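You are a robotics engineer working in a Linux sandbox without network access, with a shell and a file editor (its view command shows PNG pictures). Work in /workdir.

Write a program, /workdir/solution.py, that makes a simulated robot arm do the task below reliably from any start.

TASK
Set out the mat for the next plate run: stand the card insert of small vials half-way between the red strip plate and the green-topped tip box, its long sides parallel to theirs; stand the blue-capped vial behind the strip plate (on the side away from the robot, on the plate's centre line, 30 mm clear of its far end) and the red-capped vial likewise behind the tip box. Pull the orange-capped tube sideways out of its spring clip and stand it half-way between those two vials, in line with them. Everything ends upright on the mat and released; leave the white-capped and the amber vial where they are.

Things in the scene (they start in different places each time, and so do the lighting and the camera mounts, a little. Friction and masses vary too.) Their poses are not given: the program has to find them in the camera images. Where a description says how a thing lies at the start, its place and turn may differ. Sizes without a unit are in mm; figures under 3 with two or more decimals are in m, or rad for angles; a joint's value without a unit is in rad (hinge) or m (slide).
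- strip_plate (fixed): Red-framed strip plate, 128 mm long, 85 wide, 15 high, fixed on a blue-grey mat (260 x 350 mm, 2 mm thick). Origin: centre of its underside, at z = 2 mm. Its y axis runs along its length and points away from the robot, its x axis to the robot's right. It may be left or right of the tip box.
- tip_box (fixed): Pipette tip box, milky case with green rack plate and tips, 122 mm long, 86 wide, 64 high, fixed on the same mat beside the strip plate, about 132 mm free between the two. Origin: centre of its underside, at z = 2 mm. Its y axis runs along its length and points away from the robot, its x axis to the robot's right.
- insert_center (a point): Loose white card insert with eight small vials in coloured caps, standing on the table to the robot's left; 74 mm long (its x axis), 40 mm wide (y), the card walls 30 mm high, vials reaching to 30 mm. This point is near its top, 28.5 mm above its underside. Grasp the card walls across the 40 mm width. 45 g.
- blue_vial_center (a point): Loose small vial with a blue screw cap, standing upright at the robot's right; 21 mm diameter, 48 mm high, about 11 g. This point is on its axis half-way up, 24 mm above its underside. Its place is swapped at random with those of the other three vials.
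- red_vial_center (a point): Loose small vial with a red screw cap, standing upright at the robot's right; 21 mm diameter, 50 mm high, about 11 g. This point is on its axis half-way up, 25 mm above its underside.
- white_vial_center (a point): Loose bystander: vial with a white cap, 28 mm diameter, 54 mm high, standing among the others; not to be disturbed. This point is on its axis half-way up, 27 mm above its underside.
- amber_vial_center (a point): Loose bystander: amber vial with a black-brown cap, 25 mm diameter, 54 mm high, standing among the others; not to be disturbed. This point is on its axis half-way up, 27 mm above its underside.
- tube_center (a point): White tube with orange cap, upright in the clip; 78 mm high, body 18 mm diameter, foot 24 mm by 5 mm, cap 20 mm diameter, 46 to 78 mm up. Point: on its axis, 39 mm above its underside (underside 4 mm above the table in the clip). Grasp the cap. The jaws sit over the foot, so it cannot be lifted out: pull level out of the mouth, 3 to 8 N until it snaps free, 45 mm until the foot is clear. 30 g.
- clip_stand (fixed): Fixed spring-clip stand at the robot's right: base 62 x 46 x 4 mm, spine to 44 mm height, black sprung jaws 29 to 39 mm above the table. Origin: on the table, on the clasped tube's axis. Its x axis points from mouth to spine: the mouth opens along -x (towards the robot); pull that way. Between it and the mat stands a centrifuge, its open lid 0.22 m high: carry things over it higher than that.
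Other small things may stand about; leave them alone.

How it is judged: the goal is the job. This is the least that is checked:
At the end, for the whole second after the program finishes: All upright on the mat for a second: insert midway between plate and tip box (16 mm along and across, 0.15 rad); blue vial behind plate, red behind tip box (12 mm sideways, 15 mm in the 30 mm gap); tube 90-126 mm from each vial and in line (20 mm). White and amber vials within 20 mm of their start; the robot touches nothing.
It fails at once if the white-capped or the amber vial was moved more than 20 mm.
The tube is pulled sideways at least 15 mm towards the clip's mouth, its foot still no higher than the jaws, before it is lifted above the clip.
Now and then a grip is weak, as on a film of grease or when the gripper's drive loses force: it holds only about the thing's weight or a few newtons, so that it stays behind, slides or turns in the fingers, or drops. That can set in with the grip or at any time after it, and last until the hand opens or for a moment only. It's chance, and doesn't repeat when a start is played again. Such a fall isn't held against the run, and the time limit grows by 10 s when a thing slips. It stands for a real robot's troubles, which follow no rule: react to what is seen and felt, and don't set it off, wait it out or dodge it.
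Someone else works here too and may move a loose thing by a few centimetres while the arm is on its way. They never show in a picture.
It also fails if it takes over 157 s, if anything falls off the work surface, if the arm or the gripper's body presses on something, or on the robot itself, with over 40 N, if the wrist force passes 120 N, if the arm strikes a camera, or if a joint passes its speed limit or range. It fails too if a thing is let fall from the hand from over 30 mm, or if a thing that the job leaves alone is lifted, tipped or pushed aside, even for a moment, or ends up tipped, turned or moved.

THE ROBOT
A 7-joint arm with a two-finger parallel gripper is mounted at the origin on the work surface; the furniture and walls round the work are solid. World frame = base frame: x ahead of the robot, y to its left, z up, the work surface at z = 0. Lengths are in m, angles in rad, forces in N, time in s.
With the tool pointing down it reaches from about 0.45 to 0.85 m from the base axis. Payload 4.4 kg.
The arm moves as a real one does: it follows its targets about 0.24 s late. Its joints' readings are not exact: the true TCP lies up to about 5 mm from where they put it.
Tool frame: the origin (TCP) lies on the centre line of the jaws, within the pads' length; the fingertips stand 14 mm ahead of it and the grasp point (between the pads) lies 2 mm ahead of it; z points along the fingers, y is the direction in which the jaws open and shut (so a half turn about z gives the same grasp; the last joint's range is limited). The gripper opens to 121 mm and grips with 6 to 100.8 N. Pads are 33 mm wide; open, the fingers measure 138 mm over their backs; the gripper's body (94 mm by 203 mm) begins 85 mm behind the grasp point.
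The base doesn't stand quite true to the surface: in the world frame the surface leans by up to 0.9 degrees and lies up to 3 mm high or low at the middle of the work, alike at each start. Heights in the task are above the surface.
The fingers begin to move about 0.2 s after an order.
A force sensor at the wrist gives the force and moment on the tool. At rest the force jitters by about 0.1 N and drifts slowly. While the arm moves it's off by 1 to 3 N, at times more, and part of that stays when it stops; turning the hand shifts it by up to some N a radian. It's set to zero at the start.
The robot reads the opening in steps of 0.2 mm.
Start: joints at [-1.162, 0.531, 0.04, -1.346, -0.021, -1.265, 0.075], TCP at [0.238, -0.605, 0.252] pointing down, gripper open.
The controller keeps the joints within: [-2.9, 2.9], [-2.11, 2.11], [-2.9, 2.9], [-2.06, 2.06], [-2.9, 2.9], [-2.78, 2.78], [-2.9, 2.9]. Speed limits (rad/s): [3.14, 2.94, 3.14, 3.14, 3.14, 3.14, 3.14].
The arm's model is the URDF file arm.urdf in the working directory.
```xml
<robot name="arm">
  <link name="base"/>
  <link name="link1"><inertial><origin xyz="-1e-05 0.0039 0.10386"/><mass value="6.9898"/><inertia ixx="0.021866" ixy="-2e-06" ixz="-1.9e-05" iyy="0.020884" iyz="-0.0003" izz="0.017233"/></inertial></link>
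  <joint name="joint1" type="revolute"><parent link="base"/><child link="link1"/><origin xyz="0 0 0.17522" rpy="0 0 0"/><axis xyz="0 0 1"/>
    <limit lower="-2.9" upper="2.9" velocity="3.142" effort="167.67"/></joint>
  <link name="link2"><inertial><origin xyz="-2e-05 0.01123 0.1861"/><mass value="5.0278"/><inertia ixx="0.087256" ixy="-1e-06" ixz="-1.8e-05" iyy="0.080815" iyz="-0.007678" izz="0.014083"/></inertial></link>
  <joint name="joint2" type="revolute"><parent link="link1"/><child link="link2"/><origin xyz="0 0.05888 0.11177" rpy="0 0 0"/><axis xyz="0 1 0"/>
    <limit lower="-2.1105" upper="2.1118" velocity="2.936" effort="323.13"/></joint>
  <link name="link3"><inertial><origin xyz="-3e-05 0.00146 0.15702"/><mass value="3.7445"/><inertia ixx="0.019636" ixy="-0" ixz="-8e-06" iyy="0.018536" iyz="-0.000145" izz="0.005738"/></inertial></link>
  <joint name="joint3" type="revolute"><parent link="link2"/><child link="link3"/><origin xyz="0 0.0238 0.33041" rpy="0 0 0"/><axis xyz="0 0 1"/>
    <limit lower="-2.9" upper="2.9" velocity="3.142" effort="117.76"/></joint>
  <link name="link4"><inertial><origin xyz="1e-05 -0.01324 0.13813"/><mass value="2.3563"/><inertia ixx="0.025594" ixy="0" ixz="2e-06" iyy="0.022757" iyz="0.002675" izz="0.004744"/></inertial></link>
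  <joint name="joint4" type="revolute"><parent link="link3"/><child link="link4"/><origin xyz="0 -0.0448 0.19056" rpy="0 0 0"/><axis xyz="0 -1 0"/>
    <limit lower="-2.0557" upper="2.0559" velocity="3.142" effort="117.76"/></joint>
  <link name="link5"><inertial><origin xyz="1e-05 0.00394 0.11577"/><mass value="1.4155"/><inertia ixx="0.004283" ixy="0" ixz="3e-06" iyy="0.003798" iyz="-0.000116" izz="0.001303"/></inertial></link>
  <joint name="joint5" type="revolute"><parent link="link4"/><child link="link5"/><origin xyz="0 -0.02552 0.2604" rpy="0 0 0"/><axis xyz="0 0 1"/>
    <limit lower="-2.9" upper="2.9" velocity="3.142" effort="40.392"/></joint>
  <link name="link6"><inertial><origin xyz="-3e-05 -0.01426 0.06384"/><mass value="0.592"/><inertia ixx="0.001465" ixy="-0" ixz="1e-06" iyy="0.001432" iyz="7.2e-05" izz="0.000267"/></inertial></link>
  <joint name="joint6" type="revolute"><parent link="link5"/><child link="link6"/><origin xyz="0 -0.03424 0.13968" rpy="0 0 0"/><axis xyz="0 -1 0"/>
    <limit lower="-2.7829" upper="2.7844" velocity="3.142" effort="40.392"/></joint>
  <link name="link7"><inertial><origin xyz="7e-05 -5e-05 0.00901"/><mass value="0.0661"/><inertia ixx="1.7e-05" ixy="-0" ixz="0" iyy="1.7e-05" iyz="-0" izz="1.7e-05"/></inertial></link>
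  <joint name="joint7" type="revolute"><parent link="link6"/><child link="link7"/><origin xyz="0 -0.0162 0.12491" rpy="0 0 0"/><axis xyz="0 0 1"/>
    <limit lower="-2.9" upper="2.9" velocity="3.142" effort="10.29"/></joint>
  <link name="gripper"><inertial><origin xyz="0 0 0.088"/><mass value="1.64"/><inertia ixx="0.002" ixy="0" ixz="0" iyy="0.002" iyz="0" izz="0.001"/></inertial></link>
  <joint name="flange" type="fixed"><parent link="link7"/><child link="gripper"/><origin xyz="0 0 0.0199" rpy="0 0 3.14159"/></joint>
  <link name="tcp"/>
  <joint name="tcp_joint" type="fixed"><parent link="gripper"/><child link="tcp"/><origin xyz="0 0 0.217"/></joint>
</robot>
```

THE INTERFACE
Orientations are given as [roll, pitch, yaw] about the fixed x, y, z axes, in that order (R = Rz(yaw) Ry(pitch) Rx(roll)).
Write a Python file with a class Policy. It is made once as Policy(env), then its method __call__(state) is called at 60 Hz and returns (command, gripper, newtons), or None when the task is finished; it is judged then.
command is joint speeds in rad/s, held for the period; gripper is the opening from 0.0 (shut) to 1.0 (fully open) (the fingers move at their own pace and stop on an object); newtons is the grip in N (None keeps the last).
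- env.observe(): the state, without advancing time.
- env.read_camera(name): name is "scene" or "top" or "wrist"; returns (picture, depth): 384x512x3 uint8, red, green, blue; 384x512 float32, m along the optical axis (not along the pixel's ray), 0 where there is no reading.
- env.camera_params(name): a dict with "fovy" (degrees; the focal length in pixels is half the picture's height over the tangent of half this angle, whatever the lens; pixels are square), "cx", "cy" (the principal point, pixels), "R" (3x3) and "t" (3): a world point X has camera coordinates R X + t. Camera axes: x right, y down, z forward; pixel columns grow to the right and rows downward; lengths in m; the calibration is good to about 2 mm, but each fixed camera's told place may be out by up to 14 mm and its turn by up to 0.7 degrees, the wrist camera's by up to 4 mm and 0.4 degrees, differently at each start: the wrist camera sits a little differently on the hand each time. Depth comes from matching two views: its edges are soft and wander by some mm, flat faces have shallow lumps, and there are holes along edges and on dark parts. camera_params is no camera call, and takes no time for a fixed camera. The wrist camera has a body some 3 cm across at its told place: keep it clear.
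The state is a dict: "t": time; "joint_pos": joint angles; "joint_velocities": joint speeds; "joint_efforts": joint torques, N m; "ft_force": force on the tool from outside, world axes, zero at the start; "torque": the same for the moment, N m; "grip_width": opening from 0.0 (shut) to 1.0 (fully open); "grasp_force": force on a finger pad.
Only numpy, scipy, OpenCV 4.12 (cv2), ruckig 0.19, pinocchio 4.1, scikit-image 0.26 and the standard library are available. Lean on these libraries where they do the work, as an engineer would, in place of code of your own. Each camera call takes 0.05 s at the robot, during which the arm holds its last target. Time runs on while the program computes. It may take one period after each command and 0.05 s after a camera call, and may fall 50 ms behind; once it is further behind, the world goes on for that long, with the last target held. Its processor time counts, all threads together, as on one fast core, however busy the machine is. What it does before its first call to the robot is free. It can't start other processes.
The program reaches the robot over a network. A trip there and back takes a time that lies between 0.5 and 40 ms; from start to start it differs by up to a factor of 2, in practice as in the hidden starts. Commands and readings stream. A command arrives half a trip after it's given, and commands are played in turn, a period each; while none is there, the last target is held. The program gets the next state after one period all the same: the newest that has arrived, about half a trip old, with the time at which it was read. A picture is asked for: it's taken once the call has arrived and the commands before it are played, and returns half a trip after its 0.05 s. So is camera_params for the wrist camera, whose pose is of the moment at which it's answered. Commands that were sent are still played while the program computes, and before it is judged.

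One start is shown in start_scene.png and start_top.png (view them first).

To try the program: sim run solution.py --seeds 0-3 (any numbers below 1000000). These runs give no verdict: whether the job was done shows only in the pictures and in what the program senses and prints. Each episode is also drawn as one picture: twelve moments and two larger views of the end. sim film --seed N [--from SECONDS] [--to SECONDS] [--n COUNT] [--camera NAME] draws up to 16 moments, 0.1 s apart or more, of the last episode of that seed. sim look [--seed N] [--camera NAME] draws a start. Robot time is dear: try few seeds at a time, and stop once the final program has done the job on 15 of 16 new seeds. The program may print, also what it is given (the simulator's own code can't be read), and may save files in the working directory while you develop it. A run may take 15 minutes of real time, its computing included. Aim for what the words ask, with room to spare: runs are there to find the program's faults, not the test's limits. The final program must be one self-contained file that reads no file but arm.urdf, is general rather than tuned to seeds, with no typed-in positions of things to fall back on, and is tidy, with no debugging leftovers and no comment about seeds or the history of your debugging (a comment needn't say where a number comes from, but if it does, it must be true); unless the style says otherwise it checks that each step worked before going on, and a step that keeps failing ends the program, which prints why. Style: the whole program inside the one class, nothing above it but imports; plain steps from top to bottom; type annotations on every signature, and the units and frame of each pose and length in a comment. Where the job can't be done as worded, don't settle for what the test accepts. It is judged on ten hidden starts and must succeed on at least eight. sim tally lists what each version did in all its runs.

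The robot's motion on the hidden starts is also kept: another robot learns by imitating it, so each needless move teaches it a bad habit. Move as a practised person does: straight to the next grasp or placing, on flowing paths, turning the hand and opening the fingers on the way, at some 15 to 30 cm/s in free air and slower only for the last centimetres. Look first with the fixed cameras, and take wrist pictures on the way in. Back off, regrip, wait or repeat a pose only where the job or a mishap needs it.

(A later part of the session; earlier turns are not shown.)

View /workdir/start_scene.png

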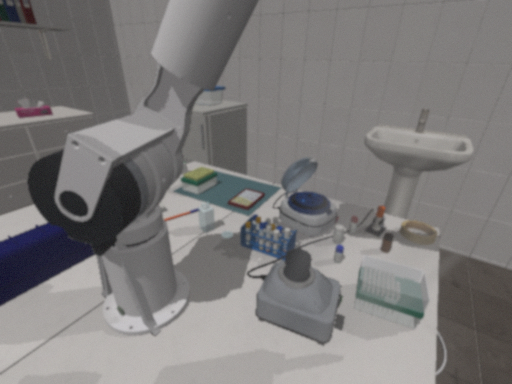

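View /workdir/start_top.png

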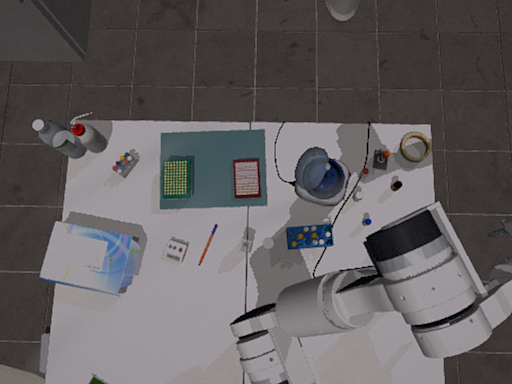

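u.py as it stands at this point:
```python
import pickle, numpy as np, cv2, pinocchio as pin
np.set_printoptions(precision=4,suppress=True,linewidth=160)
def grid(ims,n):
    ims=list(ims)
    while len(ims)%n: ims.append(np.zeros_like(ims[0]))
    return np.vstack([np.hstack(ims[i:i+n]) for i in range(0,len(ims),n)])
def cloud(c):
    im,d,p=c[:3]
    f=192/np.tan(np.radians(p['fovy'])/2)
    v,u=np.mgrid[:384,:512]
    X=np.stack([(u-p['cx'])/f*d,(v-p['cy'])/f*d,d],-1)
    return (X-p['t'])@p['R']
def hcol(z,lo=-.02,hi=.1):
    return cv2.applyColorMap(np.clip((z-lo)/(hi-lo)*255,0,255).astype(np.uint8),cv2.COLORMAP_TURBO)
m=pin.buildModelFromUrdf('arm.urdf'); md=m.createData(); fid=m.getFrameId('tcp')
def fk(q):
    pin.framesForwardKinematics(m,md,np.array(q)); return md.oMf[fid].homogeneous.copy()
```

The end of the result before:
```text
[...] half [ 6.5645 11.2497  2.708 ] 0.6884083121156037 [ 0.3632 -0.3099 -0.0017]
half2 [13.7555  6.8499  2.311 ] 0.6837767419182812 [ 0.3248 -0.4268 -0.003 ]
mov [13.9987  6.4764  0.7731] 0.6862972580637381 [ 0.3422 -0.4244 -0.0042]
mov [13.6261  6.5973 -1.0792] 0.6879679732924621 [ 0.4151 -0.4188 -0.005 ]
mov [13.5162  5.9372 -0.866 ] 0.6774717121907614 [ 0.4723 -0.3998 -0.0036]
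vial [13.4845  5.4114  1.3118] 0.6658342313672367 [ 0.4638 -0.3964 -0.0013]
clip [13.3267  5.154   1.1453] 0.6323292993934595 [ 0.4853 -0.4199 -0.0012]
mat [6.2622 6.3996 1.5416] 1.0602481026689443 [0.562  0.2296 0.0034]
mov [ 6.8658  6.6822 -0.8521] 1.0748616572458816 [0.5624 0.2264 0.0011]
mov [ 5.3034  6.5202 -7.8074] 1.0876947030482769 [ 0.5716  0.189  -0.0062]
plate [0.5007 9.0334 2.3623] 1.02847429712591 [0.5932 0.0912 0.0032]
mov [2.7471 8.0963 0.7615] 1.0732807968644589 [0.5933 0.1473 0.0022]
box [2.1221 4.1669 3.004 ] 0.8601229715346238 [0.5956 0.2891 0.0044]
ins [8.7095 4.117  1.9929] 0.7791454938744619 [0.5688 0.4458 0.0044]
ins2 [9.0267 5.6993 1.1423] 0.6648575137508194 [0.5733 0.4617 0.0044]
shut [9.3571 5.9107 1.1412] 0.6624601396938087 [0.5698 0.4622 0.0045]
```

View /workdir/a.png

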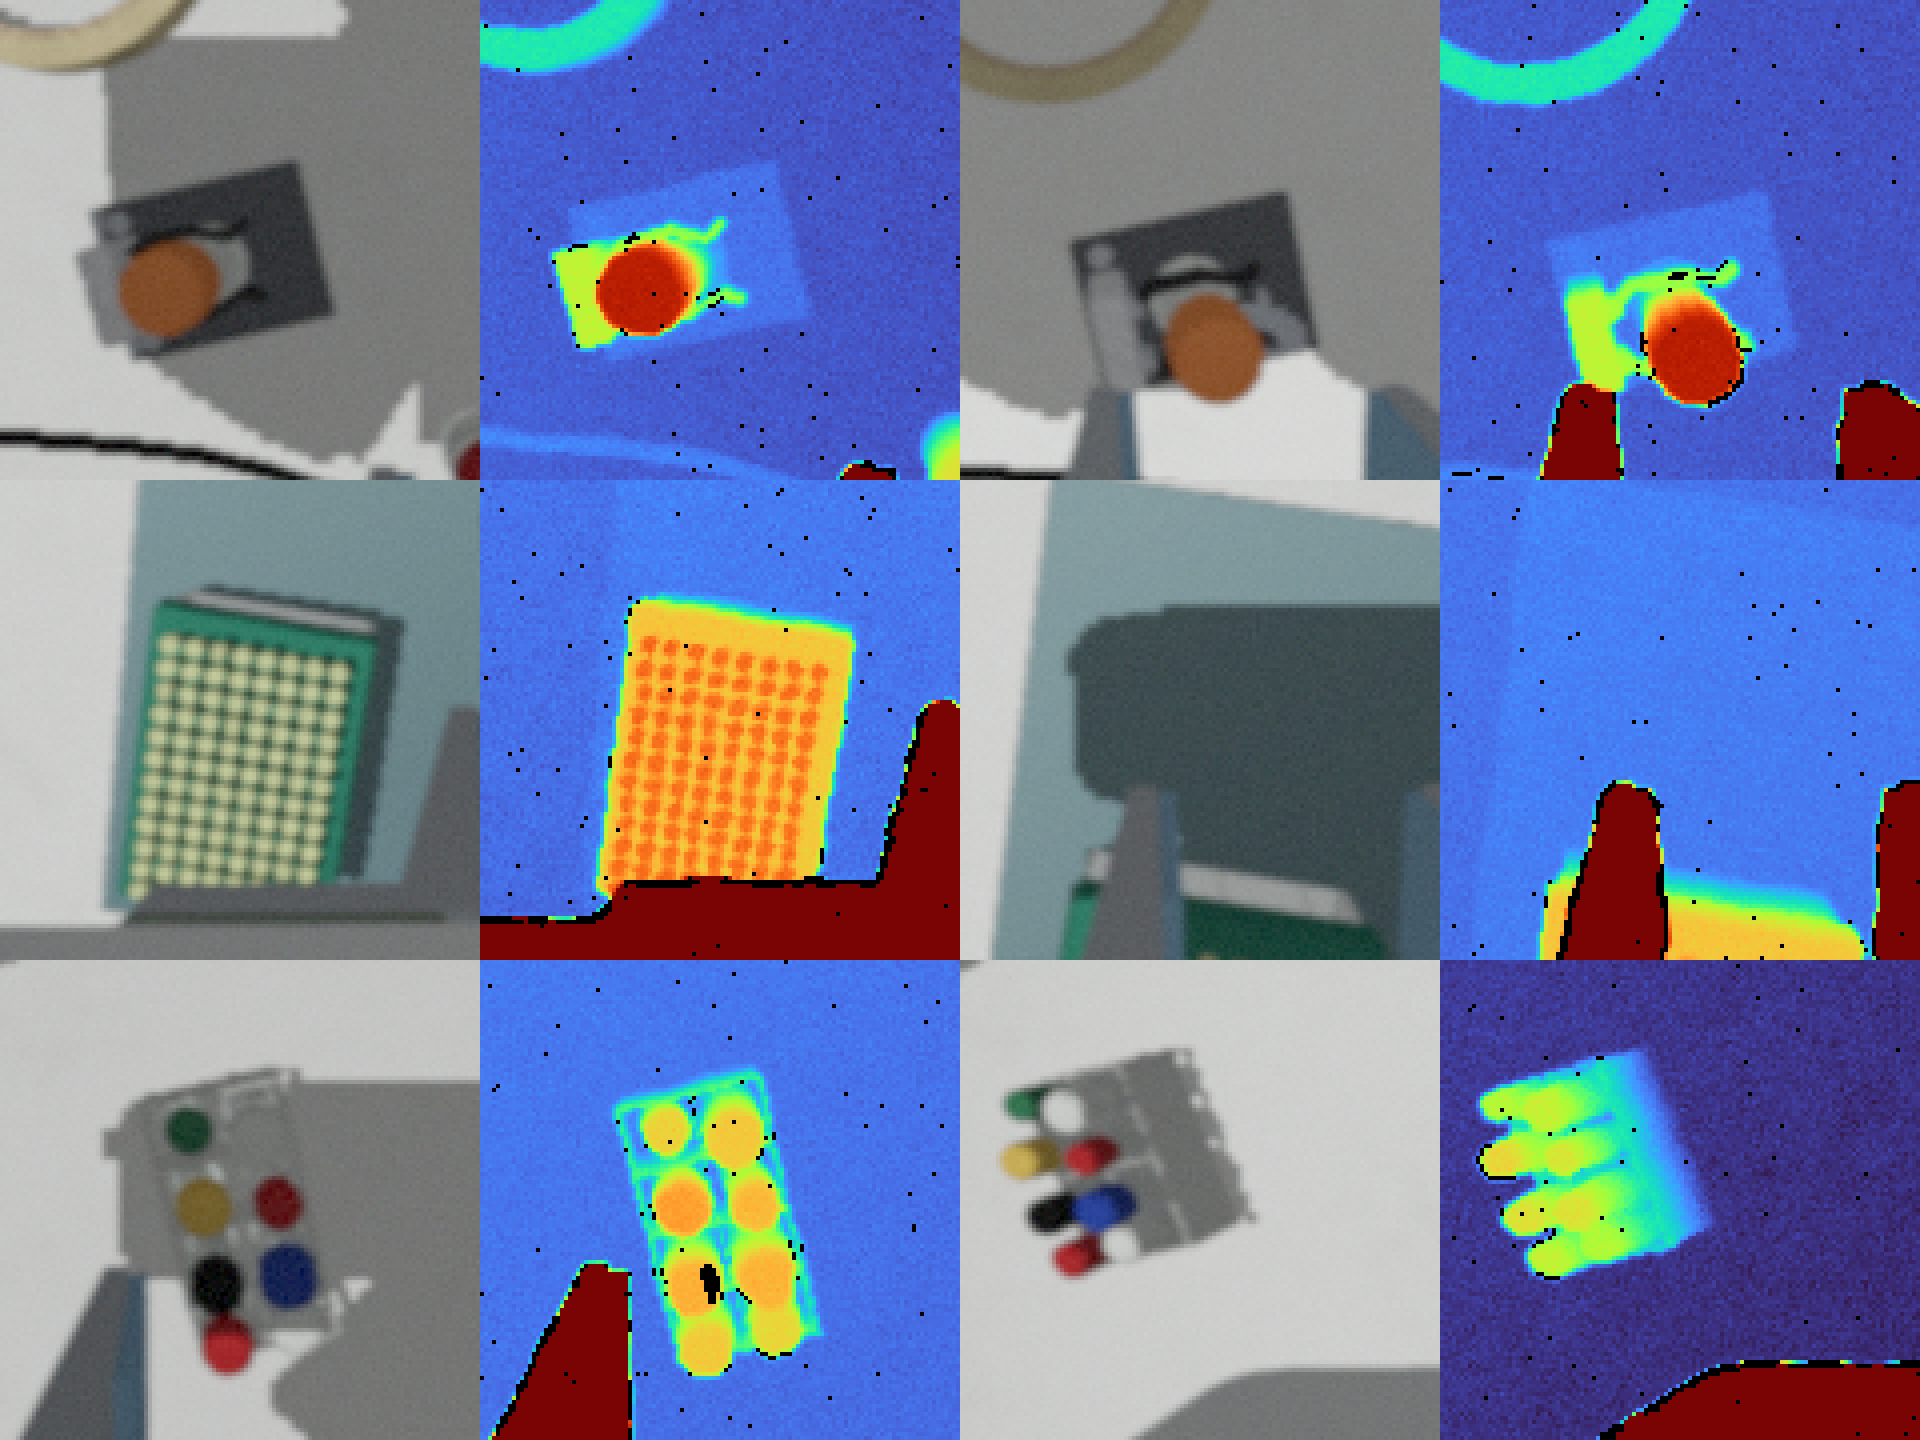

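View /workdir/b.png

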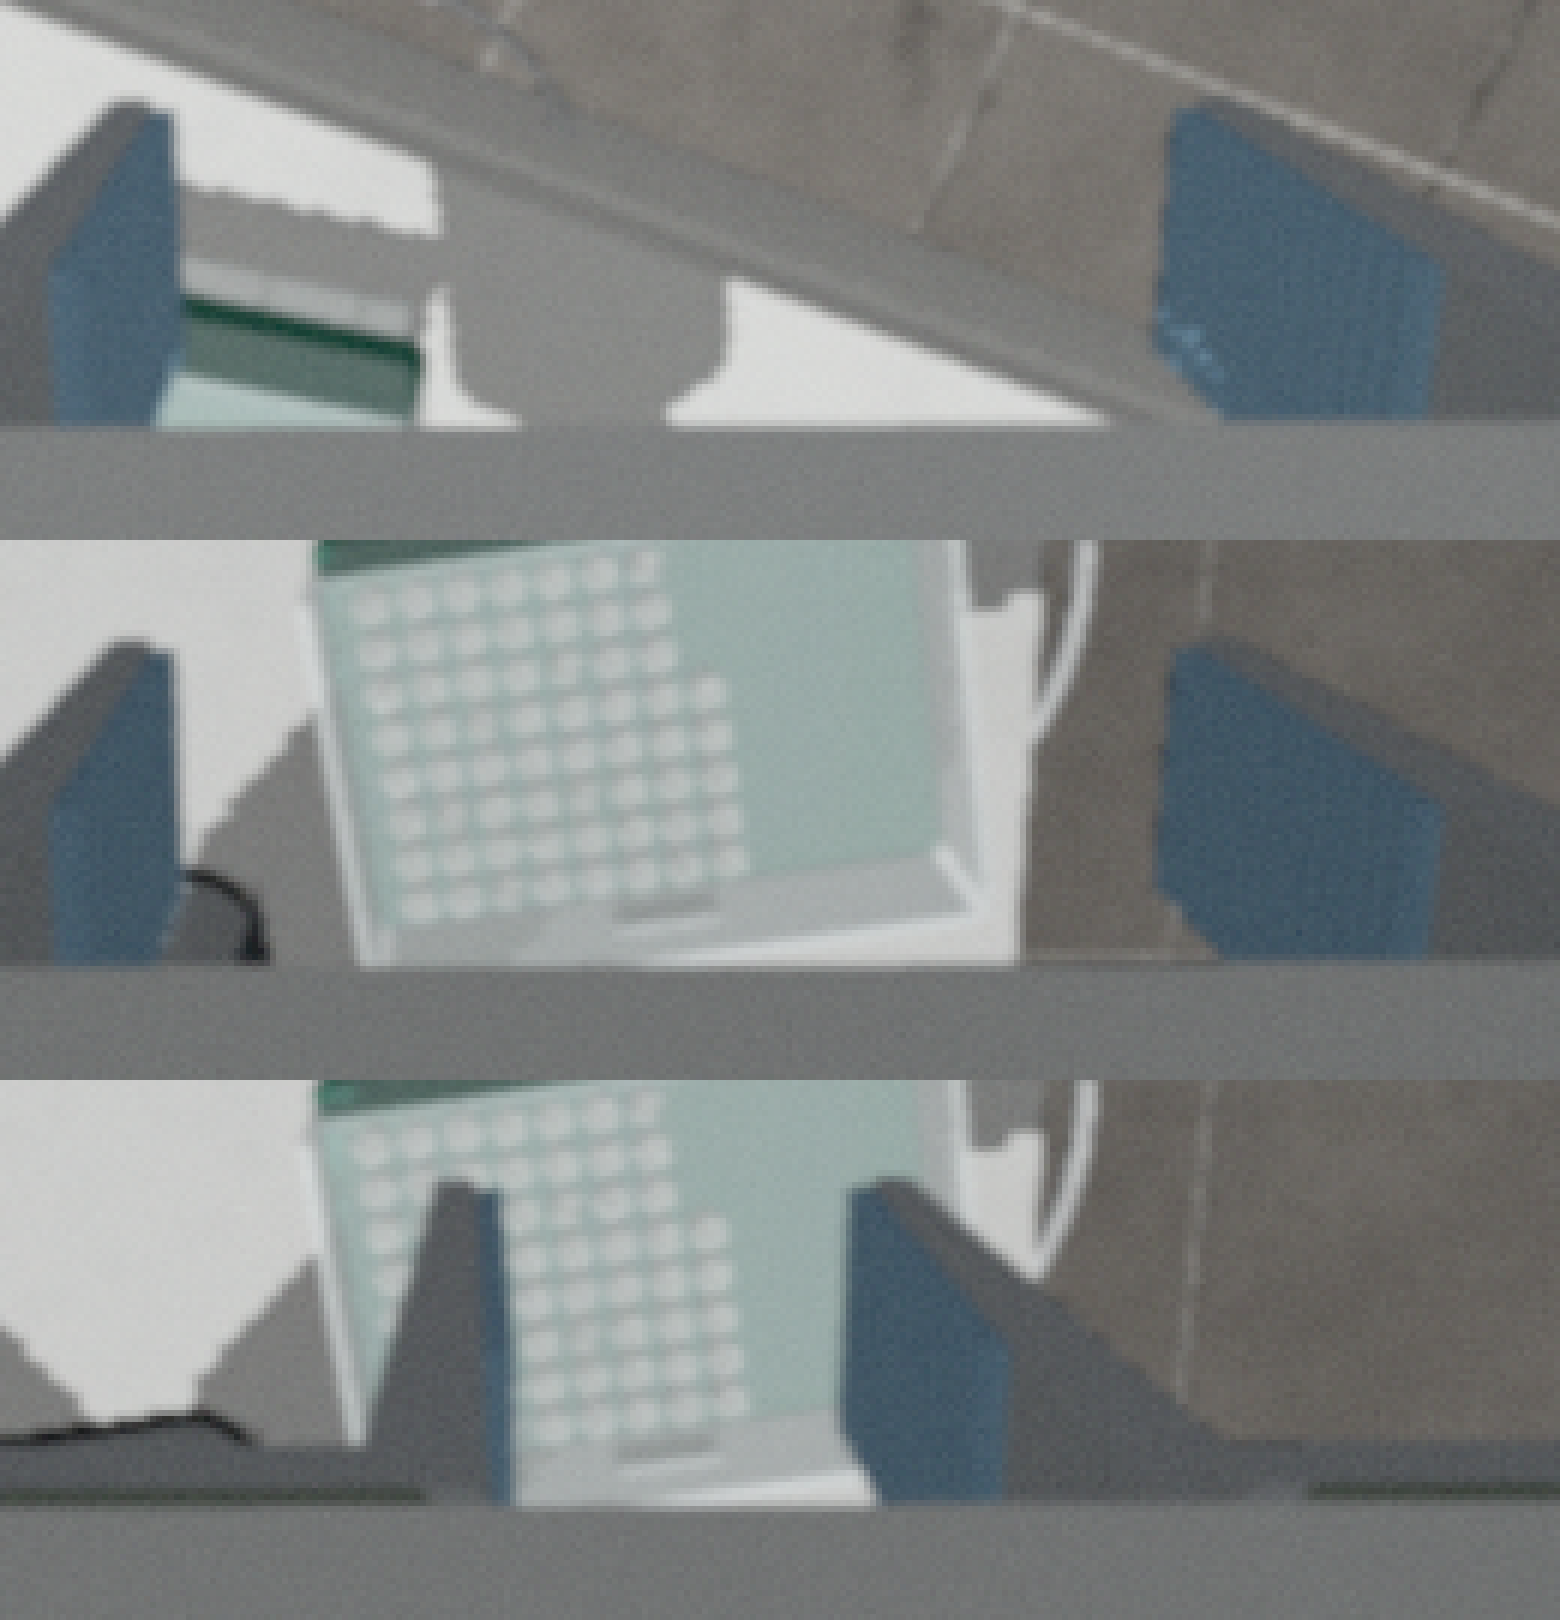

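```bash
cd /workdir; cat > v.py <<'E'
from u import *
D=[pickle.load(open(f'data/cap{k}.pkl','rb')) for k in range(8)]
log,pics=pickle.load(open('data/ex.pkl','rb'))
for d in D:
    c=d['wrist']; T=fk(d['st']['joint_pos']); L=(cloud(c)-T[:3,3])@T[:3,:3]; h=cv2.cvtColor(c[0],cv2.COLOR_RGB2HSV)
    near=(c[1]>0)&(c[1]<.24)
    pad=near&(h[...,0]>95)&(h[...,0]<110)&(h[...,1]>60)
    pe=cv2.erode(pad.astype(np.uint8),np.ones((5,5)))>0
    a=L[pe&(L[...,1]>0)]; b=L[pe&(L[...,1]<0)]
    side=cv2.erode((near&~pad&(h[...,1]<45)).astype(np.uint8),np.ones((3,3)))>0
    s=L[side&(L[...,2]>-.06)&(L[...,2]<-.01)]
    body=L[near&(L[...,2]<-.11)&(L[...,2]>-.14)&(abs(L[...,1])<.04)]
    A=L[pad&(L[...,1]>0)&(L[...,2]>-.03)&(L[...,2]<0)]
    print(np.array([np.median(a[:,1]),np.median(b[:,1]),np.median(s[:,0]),np.median(body[:,0]),np.percentile(A[:,0],98),np.percentile(a[:,2],98),np.percentile(a[:,2],2)])*1000,np.median(h[pe],0),len(a),len(b),len(s))
# edge straightness
for i in (7,13,16):
    g=cv2.cvtColor(pics[i]['c'][0],cv2.COLOR_RGB2GRAY).astype(float); U=np.arange(10,505,35); V=[]
    for u in U:
        col=g[40:130,u-2:u+3].mean(1); dd=np.diff(col); k=dd.argmax(); w=dd[max(k-2,0):k+3].clip(0); V.append(40+(np.arange(max(k-2,0),max(k-2,0)+len(w))*w).sum()/w.sum())
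    print(pics[i]['tag'],np.round(V,1))
ims=[]
for i,c0 in ((19,(.505,.475)),(20,(.505,.475)),(13,(.505,.475)),(11,(.555,-.37)),(12,(.555,-.37)),(7,(.555,-.37))):
    c=pics[i]['c']; W=cloud(c); k=(c[1]>0)&(abs(W[...,0]-c0[0])<.075)&(abs(W[...,1]-c0[1])<.075)&(W[...,2]<.09)
    Q=W[k]; z0=np.percentile(Q[:,2],30); Q=Q[np.argsort(Q[:,2])]; im=np.zeros((600,600,3),np.uint8); col=hcol((Q[:,2]-z0)[:,None],-.005,.07)[:,0]
    for x,cc in zip(Q,col): cv2.circle(im,(int(300-(x[1]-c0[1])*4000),int(300-(x[0]-c0[0])*4000)),2,cc.tolist(),-1)
    ims.append(im); print(np.percentile(Q[:,2]-z0,[90,95,99,100]))
cv2.imwrite('a.png',grid(ims,3))
cv2.imwrite('b.png',cv2.resize(pics[14]['c'][0][...,::-1],None,fx=2,fy=2))
for k,pts in {0:dict(red=(742,197),blue=(740,311),tube=(787,131),plate=(440,226),green=(335,160),yel=(607,330),pen=(350,365),amber=(843,203)),6:dict(red=(722,186),blue=(780,190),tube=(710,101),plate=(236,180),green=(420,138),yel=(590,315))}.items():
    h=cv2.cvtColor(D[k]['top'][0],cv2.COLOR_RGB2HSV)
    print({n:h[int(y/2.4+100),int(x/2.4+60)].tolist() for n,(x,y) in pts.items()})
E
python3 v.py
```

View /workdir/a.png

View /workdir/b.png

```text
[ 61.7422 -59.2067  13.9305  26.2447  13.4067   4.7256 -44.4791] [102.  87. 111.] 1255 494 1015
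[ 58.2317 -62.8778  14.7612  26.9569  14.2356  -5.2701 -45.3844] [101.  76. 103.] 74 531 1007
[ 61.1708 -59.5897  13.3132  25.4612  12.5418   3.2087 -43.9166] [101.  85.  97.] 1108 485 1056
[ 60.8819 -60.2379  16.2949  28.5093  15.7199   3.4689 -45.1507] [101.  82.  97.] 1037 431 962
[ 60.466  -60.0433  17.2651  29.6512  16.8112   6.3937 -41.0232] [102.  79. 103.] 958 377 921
[ 61.8314 -59.5246  18.8316  31.0898  18.1257   5.2622 -41.8966] [101.  85.  93.] 1003 372 887
[ 61.9157 -58.9978  15.8985  28.1314  15.3298   2.7782 -46.5954] [102.  88. 115.] 1262 494 876
[ 59.5784 -61.2611  16.0034  28.5509  15.5429   1.7306 -44.7943] [102.  88.  79.] 1099 449 908
half2 [ 96.3  96.7  96.7  96.5  96.9  97.2  96.8  96.8  78.4 126.1  98.2  98.2  98.3  98.5  98.8]
mat [86.5 87.5 87.5 88.1 87.9 87.8 87.8 87.6 87.8 87.5 87.5 88.2 87.8 87.8 87.5]
mov [83.9 83.5 83.5 84.5 84.9 84.6 84.5 85.8 85.9 84.5 84.6 85.2 85.7 85.7 85.5]
[0.0327 0.0463 0.0562 0.0824]
[0.0347 0.0497 0.0553 0.084 ]
[0.041  0.049  0.0548 0.0588]
[0.0239 0.0392 0.0822 0.0898]
[0.0247 0.0419 0.0824 0.0901]
[0.0252 0.0468 0.082  0.0841]
{'red': [178, 250, 143], 'blue': [114, 222, 133], 'tube': [14, 255, 202], 'plate': [123, 13, 179], 'green': [57, 83, 107], 'yel': [22, 255, 193], 'pen': [8, 255, 165], 'amber': [0, 255, 5]}
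{'red': [179, 193, 148], 'blue': [116, 185, 152], 'tube': [17, 192, 157], 'plate': [177, 109, 96], 'green': [73, 114, 105], 'yel': [25, 209, 162]}
```

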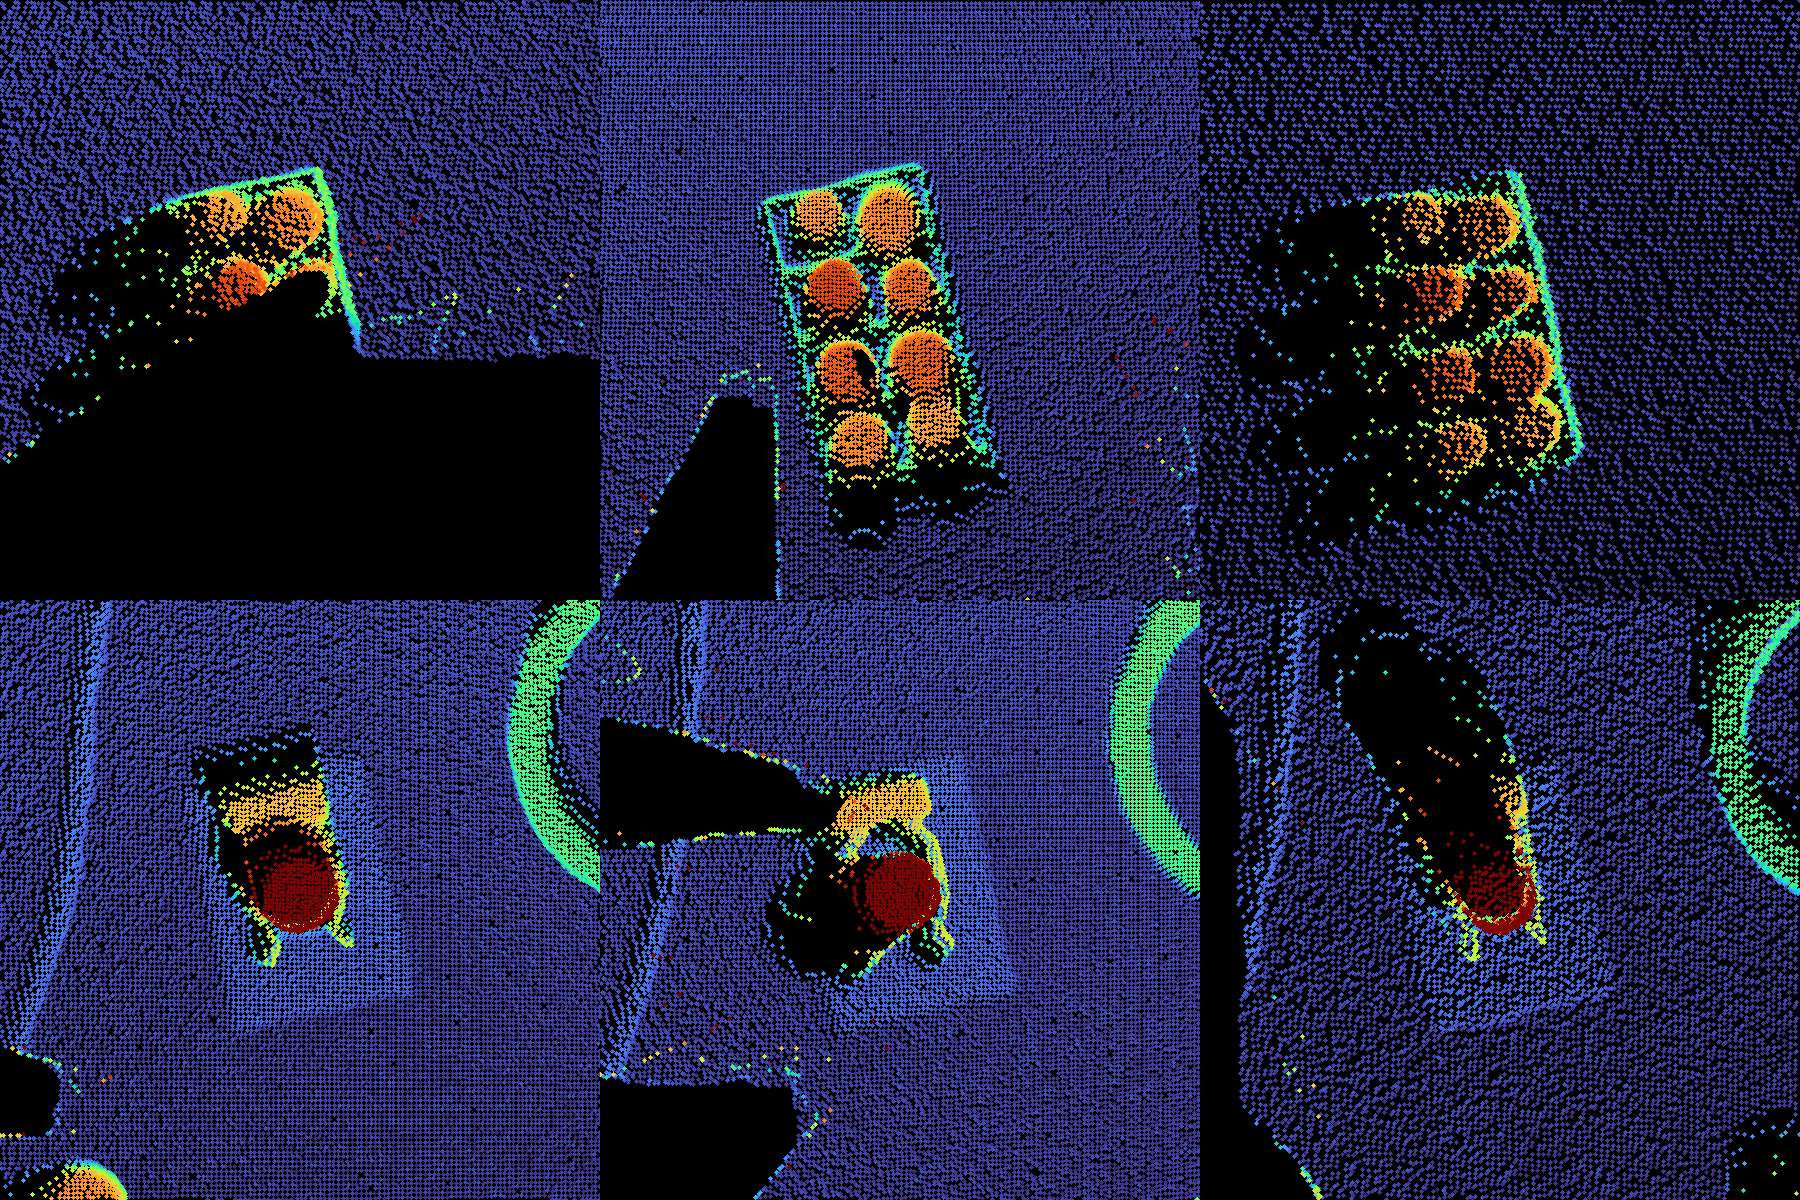

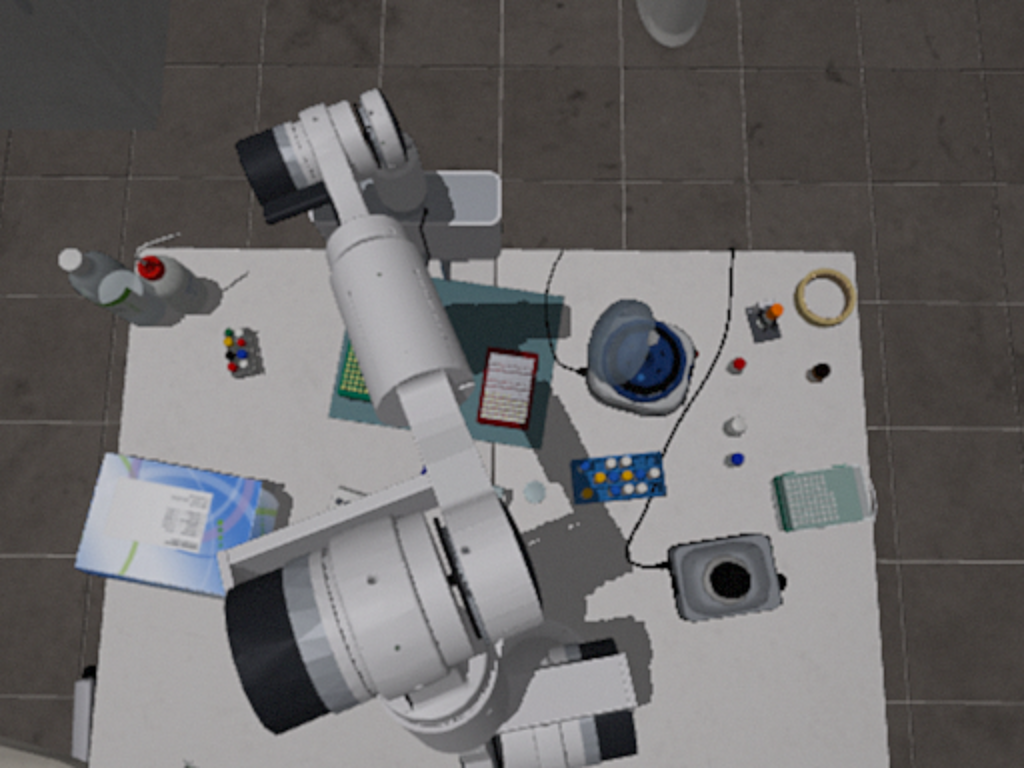

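```bash
cd /workdir; cat > v.py <<'E'
from u import *
from scipy.optimize import minimize
for z in (.03,.1):
  for q3 in (0,.3,-.3,.7,-.7,1.2,-1.2):
    def con(q):
        T=fk(q); return [T[2,3]-z,T[0,2],T[1,2],T[1,3],q[2]-q3,q[3]+2.02]
    r=minimize(lambda q:(q[6])**2,[0,.5,q3,-2,0,-.6,0],constraints=dict(type='eq',fun=con))
    print(z,q3,fk(r.x)[:3,3],r.x)
D=[pickle.load(open(f'data/cap{k}.pkl','rb')) for k in range(8)]
for d in D:
    c=d['scene']; W=cloud(c); h=cv2.cvtColor(c[0],cv2.COLOR_RGB2HSV)
    k=(c[1]>0)&(W[...,0]>.28)&(W[...,0]<.65)&(W[...,1]<-.25)&(W[...,1]>-.5)&(W[...,2]>.025)&(W[...,2]<.1)
    n,l,s,ce=cv2.connectedComponentsWithStats(cv2.erode(k.astype(np.uint8),np.ones((3,3))))
    print([ (np.median(W[l==i],0)[:2].round(3).tolist()) for i in range(1,n) if 12<s[i,4]<300])
E
python3 v.py
```

```text
0.03 0 [0.4908 0.     0.03  ] [ 0.0777  0.5558  0.     -2.02    0.     -0.5658 -0.    ]
0.03 0.3 [0.5221 0.     0.03  ] [-0.1487  0.5508  0.3    -2.02   -0.2739 -0.6087 -0.    ]
0.03 -0.3 [ 0.4582 -0.      0.03  ] [ 0.2987  0.5981 -0.3    -2.02    0.3149 -0.5672 -0.    ]
0.03 0.7 [ 0.5578 -0.      0.03  ] [-0.438   0.6012  0.7    -2.02   -0.581  -0.726  -0.    ]
0.03 -0.7 [0.4194 0.     0.03  ] [ 0.5561  0.7308 -0.7    -2.02    0.7637 -0.671  -0.    ]
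0.03 1.2 [0.5895 0.     0.03  ] [-0.7408  0.7907  1.2    -2.02   -0.9037 -1.0034  0.    ]
0.03 -1.2 [ 0.3921 -0.      0.03  ] [ 0.7431  1.0844 -1.2    -2.02    1.241  -1.0569 -0.    ]
0.1 0 [0.4705 0.     0.1   ] [ 0.081   0.41    0.     -2.02    0.     -0.7116 -0.    ]
0.1 0.3 [0.4982 0.     0.1   ] [-0.1525  0.406   0.3    -2.02   -0.1741 -0.7395 -0.    ]
0.1 -0.3 [ 0.4423 -0.      0.1   ] [ 0.3149  0.4435 -0.3    -2.02    0.1969 -0.7052 -0.    ]
0.1 0.7 [ 0.5324 -0.      0.1   ] [-0.4485  0.446   0.7    -2.02   -0.3935 -0.8107 -0.    ]
0.1 -0.7 [0.4065 0.     0.1   ] [ 0.6008  0.5521 -0.7    -2.02    0.5181 -0.7509 -0.    ]
0.1 1.2 [0.5662 0.     0.1   ] [-0.764   0.6029  1.2    -2.02   -0.6805 -0.9971  0.    ]
0.1 -1.2 [ 0.3739 -0.      0.1   ] [ 0.8128  0.8679 -1.2    -2.02    0.9945 -1.0125  0.    ]
[[0.545, -0.378], [0.484, -0.254], [0.467, -0.326], [0.454, -0.455], [0.363, -0.317], [0.292, -0.453]]
[[0.558, -0.346], [0.433, -0.347], [0.321, -0.303], [0.394, -0.404]]
[[0.553, -0.356], [0.455, -0.279], [0.441, -0.418], [0.365, -0.337], [0.293, -0.44]]
[[0.535, -0.329], [0.393, -0.296], [0.449, -0.401], [0.342, -0.275]]
[[0.532, -0.293], [0.425, -0.306], [0.447, -0.447], [0.376, -0.351], [0.291, -0.446]]
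[[0.555, -0.31], [0.49, -0.356], [0.374, -0.278], [0.424, -0.401], [0.332, -0.344]]
[[0.585, -0.281], [0.478, -0.305], [0.396, -0.26], [0.475, -0.382], [0.338, -0.317]]
[[0.527, -0.372], [0.388, -0.284], [0.444, -0.342], [0.431, -0.405], [0.291, -0.439]]
```

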